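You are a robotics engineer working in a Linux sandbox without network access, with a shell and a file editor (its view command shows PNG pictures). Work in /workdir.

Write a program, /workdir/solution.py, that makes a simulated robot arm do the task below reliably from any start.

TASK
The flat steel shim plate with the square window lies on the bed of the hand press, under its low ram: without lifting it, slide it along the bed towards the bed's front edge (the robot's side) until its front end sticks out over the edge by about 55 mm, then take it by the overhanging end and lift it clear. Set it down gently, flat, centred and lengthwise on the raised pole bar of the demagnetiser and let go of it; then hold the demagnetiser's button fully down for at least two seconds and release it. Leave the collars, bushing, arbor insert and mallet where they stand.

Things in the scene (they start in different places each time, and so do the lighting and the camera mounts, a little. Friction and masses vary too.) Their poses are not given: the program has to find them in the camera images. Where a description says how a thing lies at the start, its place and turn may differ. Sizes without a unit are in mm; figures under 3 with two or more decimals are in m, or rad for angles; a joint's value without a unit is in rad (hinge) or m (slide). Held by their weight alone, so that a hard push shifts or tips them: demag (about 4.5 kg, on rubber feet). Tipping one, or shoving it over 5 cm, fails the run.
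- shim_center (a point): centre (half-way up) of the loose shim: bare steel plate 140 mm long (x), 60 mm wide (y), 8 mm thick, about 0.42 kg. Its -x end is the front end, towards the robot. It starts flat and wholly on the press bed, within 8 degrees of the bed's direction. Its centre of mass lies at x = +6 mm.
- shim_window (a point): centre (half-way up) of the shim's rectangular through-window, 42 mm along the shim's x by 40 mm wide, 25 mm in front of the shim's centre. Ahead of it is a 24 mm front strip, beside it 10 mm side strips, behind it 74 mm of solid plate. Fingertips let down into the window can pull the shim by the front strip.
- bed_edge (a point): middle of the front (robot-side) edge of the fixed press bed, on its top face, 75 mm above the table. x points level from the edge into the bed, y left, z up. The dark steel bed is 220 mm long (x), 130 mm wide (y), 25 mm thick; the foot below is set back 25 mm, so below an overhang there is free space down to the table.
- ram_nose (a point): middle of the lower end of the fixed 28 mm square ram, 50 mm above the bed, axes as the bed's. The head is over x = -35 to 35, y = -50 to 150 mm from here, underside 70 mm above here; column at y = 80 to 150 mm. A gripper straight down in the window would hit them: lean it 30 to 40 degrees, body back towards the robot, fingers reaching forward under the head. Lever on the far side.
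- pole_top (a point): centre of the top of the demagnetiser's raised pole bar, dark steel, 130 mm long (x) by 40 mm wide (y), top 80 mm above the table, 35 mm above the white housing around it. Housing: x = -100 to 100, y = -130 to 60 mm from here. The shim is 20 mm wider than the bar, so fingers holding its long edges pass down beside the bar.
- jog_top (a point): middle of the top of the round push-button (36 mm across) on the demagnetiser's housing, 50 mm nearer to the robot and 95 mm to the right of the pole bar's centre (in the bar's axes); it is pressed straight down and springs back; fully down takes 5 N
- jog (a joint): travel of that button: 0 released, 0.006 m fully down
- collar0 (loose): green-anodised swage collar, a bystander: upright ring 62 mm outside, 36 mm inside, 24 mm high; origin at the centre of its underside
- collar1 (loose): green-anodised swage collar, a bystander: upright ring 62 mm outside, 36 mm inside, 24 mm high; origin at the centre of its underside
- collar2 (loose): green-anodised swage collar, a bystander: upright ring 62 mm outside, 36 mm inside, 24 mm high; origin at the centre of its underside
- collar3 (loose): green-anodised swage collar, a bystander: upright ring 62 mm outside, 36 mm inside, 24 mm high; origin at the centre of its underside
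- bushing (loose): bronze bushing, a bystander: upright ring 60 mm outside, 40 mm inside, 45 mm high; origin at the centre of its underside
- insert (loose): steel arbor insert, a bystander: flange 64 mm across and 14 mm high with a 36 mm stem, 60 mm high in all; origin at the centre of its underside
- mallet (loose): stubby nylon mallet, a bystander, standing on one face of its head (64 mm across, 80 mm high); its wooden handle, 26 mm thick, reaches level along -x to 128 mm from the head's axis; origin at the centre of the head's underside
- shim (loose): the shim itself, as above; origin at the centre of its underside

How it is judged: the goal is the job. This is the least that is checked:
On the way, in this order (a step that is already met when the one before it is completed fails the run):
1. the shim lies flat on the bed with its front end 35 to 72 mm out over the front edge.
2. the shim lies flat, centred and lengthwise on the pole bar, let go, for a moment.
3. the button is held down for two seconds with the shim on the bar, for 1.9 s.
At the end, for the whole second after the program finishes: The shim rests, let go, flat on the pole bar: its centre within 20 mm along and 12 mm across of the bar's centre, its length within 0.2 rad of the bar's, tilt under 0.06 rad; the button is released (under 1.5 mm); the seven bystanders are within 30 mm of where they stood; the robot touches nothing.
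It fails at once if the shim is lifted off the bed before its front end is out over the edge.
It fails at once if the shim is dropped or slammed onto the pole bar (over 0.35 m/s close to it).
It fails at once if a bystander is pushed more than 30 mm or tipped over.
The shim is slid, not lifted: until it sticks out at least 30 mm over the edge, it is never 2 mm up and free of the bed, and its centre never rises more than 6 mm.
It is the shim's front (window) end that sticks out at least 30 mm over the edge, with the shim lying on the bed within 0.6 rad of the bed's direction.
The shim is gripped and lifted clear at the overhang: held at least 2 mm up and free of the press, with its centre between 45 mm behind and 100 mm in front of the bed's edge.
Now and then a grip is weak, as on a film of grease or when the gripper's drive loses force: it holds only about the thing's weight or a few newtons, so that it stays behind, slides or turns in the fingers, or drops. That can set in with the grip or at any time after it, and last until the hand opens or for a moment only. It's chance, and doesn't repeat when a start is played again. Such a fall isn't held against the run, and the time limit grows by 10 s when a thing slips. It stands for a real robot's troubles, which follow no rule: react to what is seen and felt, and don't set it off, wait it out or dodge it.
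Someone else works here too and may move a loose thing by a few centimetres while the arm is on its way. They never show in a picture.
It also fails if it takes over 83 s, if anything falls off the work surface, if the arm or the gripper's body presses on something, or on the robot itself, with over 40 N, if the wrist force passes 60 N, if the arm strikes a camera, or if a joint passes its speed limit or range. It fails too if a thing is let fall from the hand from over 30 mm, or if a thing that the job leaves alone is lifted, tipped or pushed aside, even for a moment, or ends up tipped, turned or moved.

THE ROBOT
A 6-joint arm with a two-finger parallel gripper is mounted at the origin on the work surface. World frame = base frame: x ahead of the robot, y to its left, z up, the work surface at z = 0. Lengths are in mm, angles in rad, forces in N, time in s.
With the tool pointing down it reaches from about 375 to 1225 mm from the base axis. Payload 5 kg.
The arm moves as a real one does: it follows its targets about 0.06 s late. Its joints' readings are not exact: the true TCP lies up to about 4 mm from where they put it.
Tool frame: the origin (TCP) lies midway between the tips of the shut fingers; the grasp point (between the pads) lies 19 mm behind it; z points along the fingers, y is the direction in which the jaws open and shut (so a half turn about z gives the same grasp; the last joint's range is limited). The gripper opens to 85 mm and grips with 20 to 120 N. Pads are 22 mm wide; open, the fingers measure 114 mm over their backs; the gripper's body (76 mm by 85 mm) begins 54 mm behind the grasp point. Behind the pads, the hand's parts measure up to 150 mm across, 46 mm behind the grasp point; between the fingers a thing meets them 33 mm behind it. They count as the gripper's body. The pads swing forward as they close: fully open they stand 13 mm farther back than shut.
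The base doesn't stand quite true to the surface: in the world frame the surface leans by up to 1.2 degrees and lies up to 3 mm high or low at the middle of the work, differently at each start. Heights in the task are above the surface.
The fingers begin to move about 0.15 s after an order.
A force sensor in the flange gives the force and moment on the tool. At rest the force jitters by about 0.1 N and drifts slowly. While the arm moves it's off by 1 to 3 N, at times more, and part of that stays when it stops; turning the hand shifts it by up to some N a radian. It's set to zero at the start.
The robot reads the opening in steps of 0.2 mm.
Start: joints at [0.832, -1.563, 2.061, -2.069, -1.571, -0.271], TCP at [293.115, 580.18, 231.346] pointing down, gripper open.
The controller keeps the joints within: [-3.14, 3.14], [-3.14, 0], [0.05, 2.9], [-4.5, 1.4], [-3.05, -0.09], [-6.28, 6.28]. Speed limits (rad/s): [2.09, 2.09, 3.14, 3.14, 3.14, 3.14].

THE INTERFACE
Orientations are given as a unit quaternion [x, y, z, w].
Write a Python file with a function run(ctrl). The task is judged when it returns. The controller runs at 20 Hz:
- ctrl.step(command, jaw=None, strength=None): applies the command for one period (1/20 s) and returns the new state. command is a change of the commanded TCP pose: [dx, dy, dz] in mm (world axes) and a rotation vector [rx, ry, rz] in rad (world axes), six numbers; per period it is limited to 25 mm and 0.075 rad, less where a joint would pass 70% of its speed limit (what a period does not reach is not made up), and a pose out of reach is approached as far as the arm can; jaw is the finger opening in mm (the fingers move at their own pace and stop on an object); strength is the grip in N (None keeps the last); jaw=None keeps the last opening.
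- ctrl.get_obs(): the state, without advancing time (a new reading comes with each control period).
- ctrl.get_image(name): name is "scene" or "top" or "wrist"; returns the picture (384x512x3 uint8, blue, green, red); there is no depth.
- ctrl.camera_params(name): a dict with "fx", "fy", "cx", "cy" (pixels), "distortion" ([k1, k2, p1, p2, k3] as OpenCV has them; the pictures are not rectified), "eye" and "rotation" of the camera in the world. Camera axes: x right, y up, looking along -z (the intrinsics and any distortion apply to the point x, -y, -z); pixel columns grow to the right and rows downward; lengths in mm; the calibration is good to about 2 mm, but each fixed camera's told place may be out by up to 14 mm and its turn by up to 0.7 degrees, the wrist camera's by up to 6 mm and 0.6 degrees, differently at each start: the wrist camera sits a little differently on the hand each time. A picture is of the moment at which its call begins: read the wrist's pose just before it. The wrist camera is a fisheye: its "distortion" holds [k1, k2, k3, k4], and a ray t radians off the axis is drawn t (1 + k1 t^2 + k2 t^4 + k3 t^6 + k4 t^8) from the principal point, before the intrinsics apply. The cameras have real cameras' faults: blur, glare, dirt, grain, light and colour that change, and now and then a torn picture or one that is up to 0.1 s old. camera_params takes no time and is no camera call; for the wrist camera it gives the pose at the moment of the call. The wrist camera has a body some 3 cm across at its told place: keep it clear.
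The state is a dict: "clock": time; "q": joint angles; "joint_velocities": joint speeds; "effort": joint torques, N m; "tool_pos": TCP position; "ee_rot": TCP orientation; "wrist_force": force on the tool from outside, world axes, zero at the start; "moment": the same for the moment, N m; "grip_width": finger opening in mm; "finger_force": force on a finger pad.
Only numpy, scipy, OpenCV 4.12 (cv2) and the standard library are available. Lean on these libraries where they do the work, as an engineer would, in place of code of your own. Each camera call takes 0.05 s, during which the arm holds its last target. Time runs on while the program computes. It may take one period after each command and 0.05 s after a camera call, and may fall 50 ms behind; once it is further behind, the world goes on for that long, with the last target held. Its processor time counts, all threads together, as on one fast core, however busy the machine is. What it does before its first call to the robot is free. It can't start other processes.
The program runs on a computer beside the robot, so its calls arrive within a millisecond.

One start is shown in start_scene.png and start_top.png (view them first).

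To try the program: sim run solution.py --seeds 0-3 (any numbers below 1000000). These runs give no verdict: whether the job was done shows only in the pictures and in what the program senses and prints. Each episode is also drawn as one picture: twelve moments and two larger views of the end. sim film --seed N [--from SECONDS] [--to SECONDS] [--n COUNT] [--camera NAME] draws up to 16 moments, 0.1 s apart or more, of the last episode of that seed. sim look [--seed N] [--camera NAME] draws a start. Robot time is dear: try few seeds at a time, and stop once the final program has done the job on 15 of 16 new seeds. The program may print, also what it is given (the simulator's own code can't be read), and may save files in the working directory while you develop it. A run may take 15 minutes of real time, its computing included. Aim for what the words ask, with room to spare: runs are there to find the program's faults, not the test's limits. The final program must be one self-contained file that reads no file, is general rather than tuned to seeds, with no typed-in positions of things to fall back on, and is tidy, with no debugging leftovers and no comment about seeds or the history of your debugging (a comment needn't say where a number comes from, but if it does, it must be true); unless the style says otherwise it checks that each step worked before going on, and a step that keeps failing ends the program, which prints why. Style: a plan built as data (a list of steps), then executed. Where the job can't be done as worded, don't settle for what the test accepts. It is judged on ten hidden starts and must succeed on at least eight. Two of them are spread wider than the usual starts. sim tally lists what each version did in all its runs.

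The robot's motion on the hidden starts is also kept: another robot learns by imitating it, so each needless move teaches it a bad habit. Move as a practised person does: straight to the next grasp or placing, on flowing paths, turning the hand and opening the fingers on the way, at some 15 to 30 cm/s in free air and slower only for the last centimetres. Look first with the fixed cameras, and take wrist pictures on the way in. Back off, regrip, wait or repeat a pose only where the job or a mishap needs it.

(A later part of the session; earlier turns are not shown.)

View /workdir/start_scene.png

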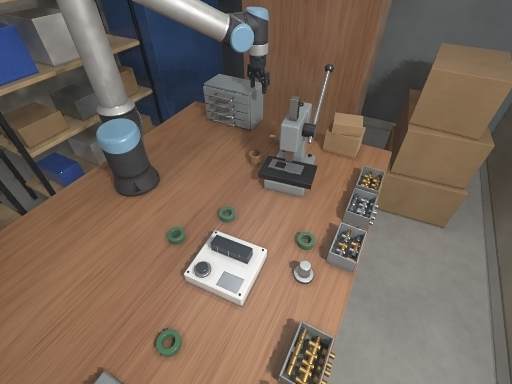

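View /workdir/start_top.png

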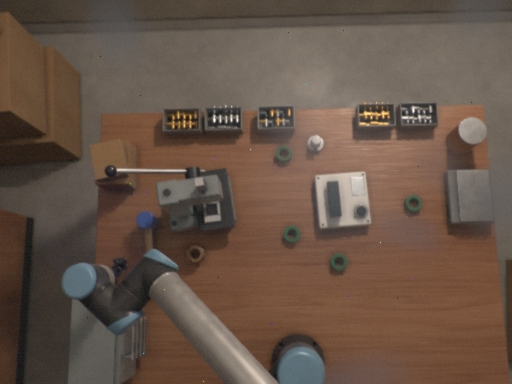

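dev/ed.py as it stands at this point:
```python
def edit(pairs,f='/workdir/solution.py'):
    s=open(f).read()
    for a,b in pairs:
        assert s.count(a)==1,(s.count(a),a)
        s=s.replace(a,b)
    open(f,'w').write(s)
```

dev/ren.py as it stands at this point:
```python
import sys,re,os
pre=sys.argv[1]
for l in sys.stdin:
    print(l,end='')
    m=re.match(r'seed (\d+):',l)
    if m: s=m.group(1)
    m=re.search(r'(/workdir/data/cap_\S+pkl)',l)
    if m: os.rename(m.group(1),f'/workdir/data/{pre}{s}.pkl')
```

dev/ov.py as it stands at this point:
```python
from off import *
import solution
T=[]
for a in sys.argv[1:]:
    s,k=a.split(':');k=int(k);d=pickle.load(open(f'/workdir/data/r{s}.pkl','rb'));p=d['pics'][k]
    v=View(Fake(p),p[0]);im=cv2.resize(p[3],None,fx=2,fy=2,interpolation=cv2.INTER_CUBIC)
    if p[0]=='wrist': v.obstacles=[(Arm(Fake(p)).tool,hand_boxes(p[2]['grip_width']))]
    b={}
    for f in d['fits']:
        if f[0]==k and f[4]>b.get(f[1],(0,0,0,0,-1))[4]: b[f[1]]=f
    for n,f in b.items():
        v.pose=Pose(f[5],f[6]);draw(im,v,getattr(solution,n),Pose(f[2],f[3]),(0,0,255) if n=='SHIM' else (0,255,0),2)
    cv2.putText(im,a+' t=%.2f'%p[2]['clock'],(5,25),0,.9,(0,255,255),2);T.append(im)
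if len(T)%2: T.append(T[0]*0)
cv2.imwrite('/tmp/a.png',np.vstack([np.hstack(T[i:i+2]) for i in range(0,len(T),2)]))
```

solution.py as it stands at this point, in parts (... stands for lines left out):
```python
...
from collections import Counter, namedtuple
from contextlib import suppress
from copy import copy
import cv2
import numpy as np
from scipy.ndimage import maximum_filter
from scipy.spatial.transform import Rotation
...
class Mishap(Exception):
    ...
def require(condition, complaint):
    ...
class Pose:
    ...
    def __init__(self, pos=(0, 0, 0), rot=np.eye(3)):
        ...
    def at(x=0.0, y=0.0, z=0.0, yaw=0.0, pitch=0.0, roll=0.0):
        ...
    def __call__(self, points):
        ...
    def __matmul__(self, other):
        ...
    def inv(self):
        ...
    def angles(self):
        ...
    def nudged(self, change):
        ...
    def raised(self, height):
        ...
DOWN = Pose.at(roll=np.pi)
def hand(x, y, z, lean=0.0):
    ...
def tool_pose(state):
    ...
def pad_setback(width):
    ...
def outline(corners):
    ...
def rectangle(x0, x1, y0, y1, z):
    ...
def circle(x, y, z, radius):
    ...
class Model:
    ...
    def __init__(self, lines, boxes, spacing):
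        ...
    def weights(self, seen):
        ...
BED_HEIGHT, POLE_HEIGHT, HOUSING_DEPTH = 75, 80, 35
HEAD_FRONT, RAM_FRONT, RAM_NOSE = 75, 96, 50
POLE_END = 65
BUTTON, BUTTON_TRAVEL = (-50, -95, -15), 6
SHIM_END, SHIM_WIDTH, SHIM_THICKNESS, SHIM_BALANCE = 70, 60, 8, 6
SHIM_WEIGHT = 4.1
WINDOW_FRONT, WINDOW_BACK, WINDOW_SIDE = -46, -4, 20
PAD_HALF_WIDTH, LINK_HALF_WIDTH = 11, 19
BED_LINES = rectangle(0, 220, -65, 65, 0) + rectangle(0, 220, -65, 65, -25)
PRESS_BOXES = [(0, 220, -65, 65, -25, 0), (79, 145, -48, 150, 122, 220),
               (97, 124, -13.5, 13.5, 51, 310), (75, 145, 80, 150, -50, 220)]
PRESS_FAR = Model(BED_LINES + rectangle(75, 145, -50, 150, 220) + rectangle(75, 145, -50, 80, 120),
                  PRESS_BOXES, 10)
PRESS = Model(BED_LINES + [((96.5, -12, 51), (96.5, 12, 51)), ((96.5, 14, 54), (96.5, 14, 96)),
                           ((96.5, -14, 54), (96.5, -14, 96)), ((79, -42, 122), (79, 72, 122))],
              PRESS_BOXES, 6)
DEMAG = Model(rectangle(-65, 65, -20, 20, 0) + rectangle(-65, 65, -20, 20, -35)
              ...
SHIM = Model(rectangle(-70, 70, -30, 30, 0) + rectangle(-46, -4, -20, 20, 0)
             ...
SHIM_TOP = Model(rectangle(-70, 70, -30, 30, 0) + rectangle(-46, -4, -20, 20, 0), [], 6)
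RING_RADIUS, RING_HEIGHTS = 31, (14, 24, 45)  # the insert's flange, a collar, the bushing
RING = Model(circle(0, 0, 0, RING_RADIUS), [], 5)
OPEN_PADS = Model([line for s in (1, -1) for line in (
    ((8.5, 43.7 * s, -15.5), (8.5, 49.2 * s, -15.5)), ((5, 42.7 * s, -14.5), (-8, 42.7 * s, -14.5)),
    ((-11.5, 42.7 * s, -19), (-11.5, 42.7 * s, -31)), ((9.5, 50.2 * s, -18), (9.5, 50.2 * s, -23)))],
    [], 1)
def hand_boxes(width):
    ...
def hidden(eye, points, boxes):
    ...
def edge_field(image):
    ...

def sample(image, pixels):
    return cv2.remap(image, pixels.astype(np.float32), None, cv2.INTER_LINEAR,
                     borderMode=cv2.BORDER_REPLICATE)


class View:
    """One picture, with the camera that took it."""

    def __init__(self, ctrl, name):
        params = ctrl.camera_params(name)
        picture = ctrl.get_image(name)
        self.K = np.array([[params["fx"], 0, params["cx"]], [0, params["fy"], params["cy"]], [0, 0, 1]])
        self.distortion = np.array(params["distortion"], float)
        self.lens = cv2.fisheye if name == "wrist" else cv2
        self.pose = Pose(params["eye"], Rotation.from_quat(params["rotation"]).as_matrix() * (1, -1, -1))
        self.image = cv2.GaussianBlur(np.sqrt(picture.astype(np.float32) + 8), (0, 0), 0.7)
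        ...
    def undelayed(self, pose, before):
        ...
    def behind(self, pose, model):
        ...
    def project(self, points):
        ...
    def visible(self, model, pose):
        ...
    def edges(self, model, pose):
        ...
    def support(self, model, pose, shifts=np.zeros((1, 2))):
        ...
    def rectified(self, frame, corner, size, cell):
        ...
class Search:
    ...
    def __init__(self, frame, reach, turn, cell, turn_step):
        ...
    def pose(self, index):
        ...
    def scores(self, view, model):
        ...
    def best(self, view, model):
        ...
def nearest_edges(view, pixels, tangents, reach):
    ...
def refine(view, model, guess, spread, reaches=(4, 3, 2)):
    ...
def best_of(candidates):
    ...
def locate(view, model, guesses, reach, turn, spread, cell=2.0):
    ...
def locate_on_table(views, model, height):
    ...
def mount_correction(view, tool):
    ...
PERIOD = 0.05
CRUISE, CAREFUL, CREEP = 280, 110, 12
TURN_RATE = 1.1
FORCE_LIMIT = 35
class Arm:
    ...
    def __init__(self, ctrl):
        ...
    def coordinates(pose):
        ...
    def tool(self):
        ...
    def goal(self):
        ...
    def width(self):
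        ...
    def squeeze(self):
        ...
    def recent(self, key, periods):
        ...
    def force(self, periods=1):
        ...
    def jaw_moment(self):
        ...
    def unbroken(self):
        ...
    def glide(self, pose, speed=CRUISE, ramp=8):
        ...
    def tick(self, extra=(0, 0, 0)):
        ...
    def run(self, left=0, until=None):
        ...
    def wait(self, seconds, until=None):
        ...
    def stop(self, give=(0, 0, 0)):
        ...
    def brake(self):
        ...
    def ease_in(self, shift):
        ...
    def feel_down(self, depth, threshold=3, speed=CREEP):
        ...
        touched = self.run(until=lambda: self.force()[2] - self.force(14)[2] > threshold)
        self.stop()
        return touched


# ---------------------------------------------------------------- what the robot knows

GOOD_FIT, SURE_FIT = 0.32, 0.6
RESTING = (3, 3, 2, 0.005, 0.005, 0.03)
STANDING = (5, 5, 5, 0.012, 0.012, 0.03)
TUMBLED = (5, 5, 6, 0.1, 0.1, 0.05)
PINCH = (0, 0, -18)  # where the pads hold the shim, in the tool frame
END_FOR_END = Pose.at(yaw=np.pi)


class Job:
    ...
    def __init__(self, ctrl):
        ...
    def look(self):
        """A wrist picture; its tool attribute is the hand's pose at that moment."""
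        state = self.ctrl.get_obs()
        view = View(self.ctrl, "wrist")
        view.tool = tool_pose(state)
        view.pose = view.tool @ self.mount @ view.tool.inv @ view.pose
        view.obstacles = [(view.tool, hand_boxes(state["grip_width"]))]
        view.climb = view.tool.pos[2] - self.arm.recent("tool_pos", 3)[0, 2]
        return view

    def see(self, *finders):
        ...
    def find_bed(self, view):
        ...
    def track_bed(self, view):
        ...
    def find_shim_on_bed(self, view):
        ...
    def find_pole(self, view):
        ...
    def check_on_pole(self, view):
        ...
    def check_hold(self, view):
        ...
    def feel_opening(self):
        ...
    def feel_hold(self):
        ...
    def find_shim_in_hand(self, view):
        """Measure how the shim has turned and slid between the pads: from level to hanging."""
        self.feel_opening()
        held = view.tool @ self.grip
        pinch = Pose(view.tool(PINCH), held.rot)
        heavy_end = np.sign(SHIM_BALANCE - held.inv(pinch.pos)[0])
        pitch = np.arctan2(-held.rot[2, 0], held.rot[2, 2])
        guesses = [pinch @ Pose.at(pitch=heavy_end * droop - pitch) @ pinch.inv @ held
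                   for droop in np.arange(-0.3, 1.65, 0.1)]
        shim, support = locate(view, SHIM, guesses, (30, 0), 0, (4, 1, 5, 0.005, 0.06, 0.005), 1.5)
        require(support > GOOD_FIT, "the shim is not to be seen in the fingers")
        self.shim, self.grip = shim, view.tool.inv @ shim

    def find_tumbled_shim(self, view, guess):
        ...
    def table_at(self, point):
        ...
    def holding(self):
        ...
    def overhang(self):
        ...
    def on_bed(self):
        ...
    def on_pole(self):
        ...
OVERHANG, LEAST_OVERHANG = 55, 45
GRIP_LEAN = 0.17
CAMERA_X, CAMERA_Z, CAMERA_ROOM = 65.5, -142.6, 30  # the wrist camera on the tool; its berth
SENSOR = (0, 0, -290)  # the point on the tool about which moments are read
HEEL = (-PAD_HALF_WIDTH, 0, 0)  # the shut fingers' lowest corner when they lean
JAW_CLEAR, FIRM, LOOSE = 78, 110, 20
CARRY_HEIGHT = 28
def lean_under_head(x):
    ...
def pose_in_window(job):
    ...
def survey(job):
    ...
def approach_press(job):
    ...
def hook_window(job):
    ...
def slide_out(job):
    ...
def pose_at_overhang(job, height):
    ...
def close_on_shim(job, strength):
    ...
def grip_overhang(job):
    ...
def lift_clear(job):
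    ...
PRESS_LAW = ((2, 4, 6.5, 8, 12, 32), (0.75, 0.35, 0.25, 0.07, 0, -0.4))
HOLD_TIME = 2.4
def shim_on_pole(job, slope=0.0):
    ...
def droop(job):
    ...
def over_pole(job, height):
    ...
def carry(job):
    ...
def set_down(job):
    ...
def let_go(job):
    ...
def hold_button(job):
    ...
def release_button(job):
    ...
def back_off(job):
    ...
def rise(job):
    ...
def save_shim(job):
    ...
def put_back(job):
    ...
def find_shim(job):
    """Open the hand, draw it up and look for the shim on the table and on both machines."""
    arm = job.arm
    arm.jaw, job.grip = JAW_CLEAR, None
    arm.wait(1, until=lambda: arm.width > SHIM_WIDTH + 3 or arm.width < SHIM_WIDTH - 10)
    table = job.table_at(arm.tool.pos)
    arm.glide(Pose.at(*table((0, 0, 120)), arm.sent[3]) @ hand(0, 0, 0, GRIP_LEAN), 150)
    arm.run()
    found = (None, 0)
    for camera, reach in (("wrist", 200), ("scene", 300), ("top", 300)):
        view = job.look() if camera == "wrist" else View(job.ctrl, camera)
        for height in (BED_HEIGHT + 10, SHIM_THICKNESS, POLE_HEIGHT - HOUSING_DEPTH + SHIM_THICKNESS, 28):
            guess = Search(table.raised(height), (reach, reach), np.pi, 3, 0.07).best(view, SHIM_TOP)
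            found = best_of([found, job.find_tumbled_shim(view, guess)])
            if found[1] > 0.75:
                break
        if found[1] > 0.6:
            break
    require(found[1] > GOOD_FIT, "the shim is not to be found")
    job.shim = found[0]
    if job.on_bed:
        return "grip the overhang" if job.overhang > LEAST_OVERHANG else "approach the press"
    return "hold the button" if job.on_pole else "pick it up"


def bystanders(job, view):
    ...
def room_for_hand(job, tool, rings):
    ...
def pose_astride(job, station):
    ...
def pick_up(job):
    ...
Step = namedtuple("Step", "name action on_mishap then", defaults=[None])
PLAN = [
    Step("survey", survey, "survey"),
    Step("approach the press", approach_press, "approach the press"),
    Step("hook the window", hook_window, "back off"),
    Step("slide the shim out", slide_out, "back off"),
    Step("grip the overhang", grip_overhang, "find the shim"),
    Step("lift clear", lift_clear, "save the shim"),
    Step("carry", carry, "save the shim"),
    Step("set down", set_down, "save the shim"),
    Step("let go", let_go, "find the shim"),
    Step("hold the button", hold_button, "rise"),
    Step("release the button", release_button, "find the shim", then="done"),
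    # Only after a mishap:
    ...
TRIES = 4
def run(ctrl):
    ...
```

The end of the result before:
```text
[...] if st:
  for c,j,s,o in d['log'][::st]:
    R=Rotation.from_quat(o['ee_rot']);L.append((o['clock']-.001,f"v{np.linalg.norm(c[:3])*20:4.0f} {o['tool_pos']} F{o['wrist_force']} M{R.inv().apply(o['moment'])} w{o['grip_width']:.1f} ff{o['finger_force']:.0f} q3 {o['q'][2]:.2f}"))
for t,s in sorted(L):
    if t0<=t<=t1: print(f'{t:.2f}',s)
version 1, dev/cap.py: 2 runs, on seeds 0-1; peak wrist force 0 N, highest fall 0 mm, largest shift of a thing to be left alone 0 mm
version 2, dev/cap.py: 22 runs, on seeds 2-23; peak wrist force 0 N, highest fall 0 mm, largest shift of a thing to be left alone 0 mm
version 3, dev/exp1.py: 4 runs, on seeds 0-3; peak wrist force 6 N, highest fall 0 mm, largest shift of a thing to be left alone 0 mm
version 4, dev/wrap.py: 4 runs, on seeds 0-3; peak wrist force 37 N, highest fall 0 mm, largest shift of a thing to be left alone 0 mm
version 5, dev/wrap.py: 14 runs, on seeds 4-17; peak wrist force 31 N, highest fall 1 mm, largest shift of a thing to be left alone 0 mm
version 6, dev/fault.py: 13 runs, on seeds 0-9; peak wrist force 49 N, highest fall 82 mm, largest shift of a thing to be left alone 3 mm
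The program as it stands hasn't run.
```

```bash
cd /workdir && cat -n solution.py | sed -n 995,1200p; cat dev/fault.py; cat dev/faults.json; awk 'length>110' solution.py
```

```text
   995	
   996	def pick_up(job):
   997	    """Take the shim by its long edges from wherever it lies, as near its middle as there is room."""
   998	    arm = job.arm
   999	    above = pose_astride(job, SHIM_BALANCE).pos
  1000	    above[2] = job.table_at(above).pos[2] + 110
  1001	    above = Pose.at(*above, (pose_astride(job, 0) @ DOWN).angles[0]) @ hand(-20, 0, 0)
  1002	    require(room_for_hand(job, above, []) > 0, "the shim lies too close to the press")
  1003	    arm.glide(above)
  1004	    arm.run()
  1005	    view = job.look()
  1006	    job.shim, support = job.find_tumbled_shim(view, job.shim)
  1007	    require(support > GOOD_FIT, "the shim is not where it seemed to be")
  1008	    rings = bystanders(job, view)
  1009	    grasps = [pose_astride(job, SHIM_BALANCE + shift) for shift in (0, -15, 15, -30, 30, -45, 45, -60)]
  1010	    grasp = max(grasps, key=lambda tool: min(room_for_hand(job, tool, rings), 10))
  1011	    require(room_for_hand(job, grasp, rings) > -3, "there is no room for the fingers beside the shim")
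  1012	    arm.glide(grasp @ Pose((0, 0, -45)), 150)
  1013	    arm.run(left=6)
  1014	    arm.glide(grasp @ Pose((0, 0, -6)), 60)
  1015	    arm.run(left=2)
  1016	    swing = pad_setback(JAW_CLEAR) - pad_setback(SHIM_WIDTH - 3)
  1017	    if arm.feel_down(11, speed=CREEP / 2):  # leave room for the pads to swing forward as they close
  1018	        arm.glide(arm.goal.raised(swing + 1.2), CAREFUL, 4)
  1019	        arm.run()
  1020	    close_on_shim(job, LOOSE)  # a firm grip would press the shim into its support
  1021	    lift_clear(job)
  1022	
  1023	
  1024	# ---------------------------------------------------------------- the plan
  1025	
  1026	# A step's action raises Mishap if its check fails; the run then goes on at on_mishap. Otherwise
  1027	# it goes on at the step the action names, if it names one, or else at the next in the list.
  1028	Step = namedtuple("Step", "name action on_mishap then", defaults=[None])
  1029	
  1030	PLAN = [
  1031	    Step("survey", survey, "survey"),
  1032	    Step("approach the press", approach_press, "approach the press"),
  1033	    Step("hook the window", hook_window, "back off"),
  1034	    Step("slide the shim out", slide_out, "back off"),
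  1035	    Step("grip the overhang", grip_overhang, "find the shim"),
  1036	    Step("lift clear", lift_clear, "save the shim"),
  1037	    Step("carry", carry, "save the shim"),
  1038	    Step("set down", set_down, "save the shim"),
  1039	    Step("let go", let_go, "find the shim"),
  1040	    Step("hold the button", hold_button, "rise"),
  1041	    Step("release the button", release_button, "find the shim", then="done"),
  1042	    # Only after a mishap:
  1043	    Step("back off", back_off, "back off", then="approach the press"),
  1044	    Step("rise", rise, "find the shim", then="hold the button"),
  1045	    Step("save the shim", save_shim, "save the shim"),
  1046	    Step("put it back", put_back, "find the shim", then="find the shim"),
  1047	    Step("find the shim", find_shim, "find the shim"),
  1048	    Step("pick it up", pick_up, "find the shim", then="carry"),
  1049	]
  1050	TRIES = 4
  1051	
  1052	
  1053	def run(ctrl):
  1054	    job, failures = Job(ctrl), Counter()
  1055	    names = [step.name for step in PLAN]
  1056	    name = names[0]
  1057	    while name != "done":
  1058	        index = names.index(name)
  1059	        step = PLAN[index]
  1060	        job.arm.watch = None
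  1061	        try:
  1062	            name = step.action(job) or step.then or names[index + 1]
  1063	        except Mishap as mishap:
  1064	            job.arm.brake()
  1065	            failures[step.name] += 1
  1066	            if failures[step.name] == TRIES:
  1067	                print(f"Giving up: '{step.name}' failed {TRIES} times, last because {mishap}.")
  1068	                return
  1069	            print(f"'{step.name}' failed because {mishap}; going on with '{step.on_mishap}'.")
  1070	            name = step.on_mishap
  1071	    print("Done: the shim lies on the pole bar and the button has been held and released.")
import json,glob
exec(open('/workdir/dev/wrap.py').read().replace('def run(','def run0('))
PLAN=json.load(open('/workdir/dev/faults.json'))
EYES={s:pickle.load(open(f'/workdir/data/s{s}.pkl','rb'))['top'][0]['eye'][0] for s in PLAN}
class Faulty(Rec):
    """spec: step name, delay, duration (until the hand opens if 99), jaw"""
    def step(s,cmd,jaw=None,strength=None):
        if not hasattr(s,'spec'):
            e=s.c.camera_params('top')['eye'][0];s.spec=[PLAN[k] for k in PLAN if abs(EYES[k]-e)<1e-6][0];s.over=False;print('fault',s.spec)
        name,delay,dur,w=s.spec
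        t0=[t for n,t in s.ev if n==name];t=s.c.get_obs()['clock']
        if t0 and not s.over and t>=t0[0]+delay:
            if t>t0[0]+delay+dur or jaw>10: s.over=True
            else: jaw=w
        return Rec.step(s,cmd,jaw,strength)
def run(ctrl): run0(ctrl,Faulty)
{"5":["lift clear",0.05,99,60.0],"6":["carry",0.9,0.4,64],"7":["carry",1.5,0.4,64],"8":["carry",0.35,0.4,64],"9":["lift clear",0.0,0.6,61]}
        places += [search.pose(i).pos for i in np.argwhere((scores > 0.5) & (scores == maximum_filter(scores, 9)))]
    parts = tool([(x, s * y, z) for s in (1, -1) for x in (-15, 15) for y, z in ((50, -12), (56, -45), (75, -65))]
                 + [(CAMERA_X + 15, 10, CAMERA_Z), (0, 45, -220), (0, -45, -220), (45, 0, -220), (-45, 0, -220)])
    return job.shim @ Pose.at(station, 0, 0, 0 if along else np.pi) @ hand(0, 0, -SHIM_THICKNESS - pad_setback(JAW_CLEAR))
```

```bash
cd /workdir/dev && cat > e9.py <<'EOF'
from ed import edit
edit([
('''        guesses = [pinch @ Pose.at(pitch=heavy_end * droop - pitch) @ pinch.inv @ held
                   for droop in np.arange(-0.3, 1.65, 0.1)]''',
'''        guesses = [pinch @ Pose.at(pitch=heavy_end * sag - pitch) @ pinch.inv @ held
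                   for sag in np.arange(-0.3, 1.65, 0.1)]'''),
('''    """One picture, with the camera that took it."""

    def __init__(self, ctrl, name):
        params = ctrl.camera_params(name)
''','''    """One picture, with the camera that took it and the tool's pose at that moment."""

    def __init__(self, ctrl, name):
        self.tool = tool_pose(ctrl.get_obs())
        params = ctrl.camera_params(name)
'''),
('''        """A wrist picture; its tool attribute is the hand's pose at that moment."""
        state = self.ctrl.get_obs()
        view = View(self.ctrl, "wrist")
        view.tool = tool_pose(state)
        view.pose = view.tool @ self.mount @ view.tool.inv @ view.pose
        view.obstacles = [(view.tool, hand_boxes(state["grip_width"]))]
''','''        """A wrist picture, corrected for the camera's mounting, with the hand in the foreground."""
        width = self.ctrl.get_obs()["grip_width"]
        view = View(self.ctrl, "wrist")
        view.pose = view.tool @ self.mount @ view.tool.inv @ view.pose
        view.obstacles = [(view.tool, hand_boxes(width))]
'''),
('''GOOD_FIT, SURE_FIT = 0.32, 0.6
''','''# The support a fit needs: near its expected place, after a wide search, and to end a search.
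GOOD_FIT, WIDE_FIT, SURE_FIT = 0.32, 0.45, 0.6
# How uncertain a guessed pose is on its six axes.
'''),
('''        if found[1] > 0.6:
            break
    require(found[1] > GOOD_FIT, "the shim is not to be found")''','''        if found[1] > SURE_FIT:
            break
    require(found[1] > WIDE_FIT, "the shim is not to be found")'''),
('''        places += [search.pose(i).pos for i in np.argwhere((scores > 0.5) & (scores == maximum_filter(scores, 9)))]
''','''        peaks = (scores > 0.5) & (scores == maximum_filter(scores, 9))
        places += [search.pose(index).pos for index in np.argwhere(peaks)]
'''),
('''    parts = tool([(x, s * y, z) for s in (1, -1) for x in (-15, 15) for y, z in ((50, -12), (56, -45), (75, -65))]
                 + [(CAMERA_X + 15, 10, CAMERA_Z), (0, 45, -220), (0, -45, -220), (45, 0, -220), (-45, 0, -220)])
''','''    fingers = [(x, side * y, z) for side in (1, -1) for x in (-15, 15)
               for y, z in ((50, -12), (56, -45), (75, -65))]
    wrist = [(0, 45, -220), (0, -45, -220), (45, 0, -220), (-45, 0, -220)]
    parts = tool(fingers + wrist + [(CAMERA_X + 15, 10, CAMERA_Z)])
'''),
('''    return job.shim @ Pose.at(station, 0, 0, 0 if along else np.pi) @ hand(0, 0, -SHIM_THICKNESS - pad_setback(JAW_CLEAR))
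''','''    depth = SHIM_THICKNESS + pad_setback(JAW_CLEAR)
    return job.shim @ Pose.at(station, 0, 0, 0 if along else np.pi) @ hand(0, 0, -depth)
'''),
])
EOF
python3 e9.py && cd .. && python3 -m pyflakes solution.py; python3 -c "import solution" && sim run dev/wrap.py --seeds 100-103 | python3 dev/ren.py r
```

```text
seed 100: ran (18.28 s, 0.13 s of it while the program computed)
  peaks (forces smoothed over 0.04 s; joint_speed as a share of its limit): {'wrist_N': 18.22, 'joint_speed': 0.37}
  printed:
    overhang 54.6
    placed [-0.2 -0.4  8. ] [-0.003 -0.005 -0.008]
    Done: the shim lies on the pole bar and the button has been held and released.
    /workdir/data/cap_292133405.pkl
seed 101: ran (18.51 s, 0.21 s of it while the program computed)
  peaks (forces smoothed over 0.04 s; joint_speed as a share of its limit): {'wrist_N': 18.06, 'joint_speed': 0.33}
  printed:
    overhang 57.3
    placed [ 0.7 -0.6  8.3] [ 0.    -0.002 -0.01 ]
    Done: the shim lies on the pole bar and the button has been held and released.
    /workdir/data/cap_220855661.pkl
seed 102: ran (17.9 s, 0.15 s of it while the program computed)
  peaks (forces smoothed over 0.04 s; joint_speed as a share of its limit): {'wrist_N': 17.57, 'joint_speed': 0.39}; upsets: ['demag was moved 26 mm at 8.7 s']
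  printed:
    overhang 55.9
    placed [ 0.3 -0.1  8. ] [ 0.002 -0.001 -0.005]
    Done: the shim lies on the pole bar and the button has been held and released.
    /workdir/data/cap_256018091.pkl
seed 103: ran (17.8 s, 0.2 s of it while the program computed)
  peaks (forces smoothed over 0.04 s; joint_speed as a share of its limit): {'wrist_N': 20.19, 'joint_speed': 0.62}; upsets: ['demag was moved 18 mm at 8.4 s']
  printed:
    overhang 56.0
    placed [ 0.7 -1.   8. ] [-0.004 -0.004 -0.006]
    Done: the shim lies on the pole bar and the button has been held and released.
    /workdir/data/cap_246240757.pkl
seed 100 drawn, picture: /workdir/pics/film_63_100.png
seed 101 drawn, picture: /workdir/pics/film_63_101.png
seed 102 drawn, picture: /workdir/pics/film_63_102.png
seed 103 drawn, picture: /workdir/pics/film_63_103.png
4 run
```

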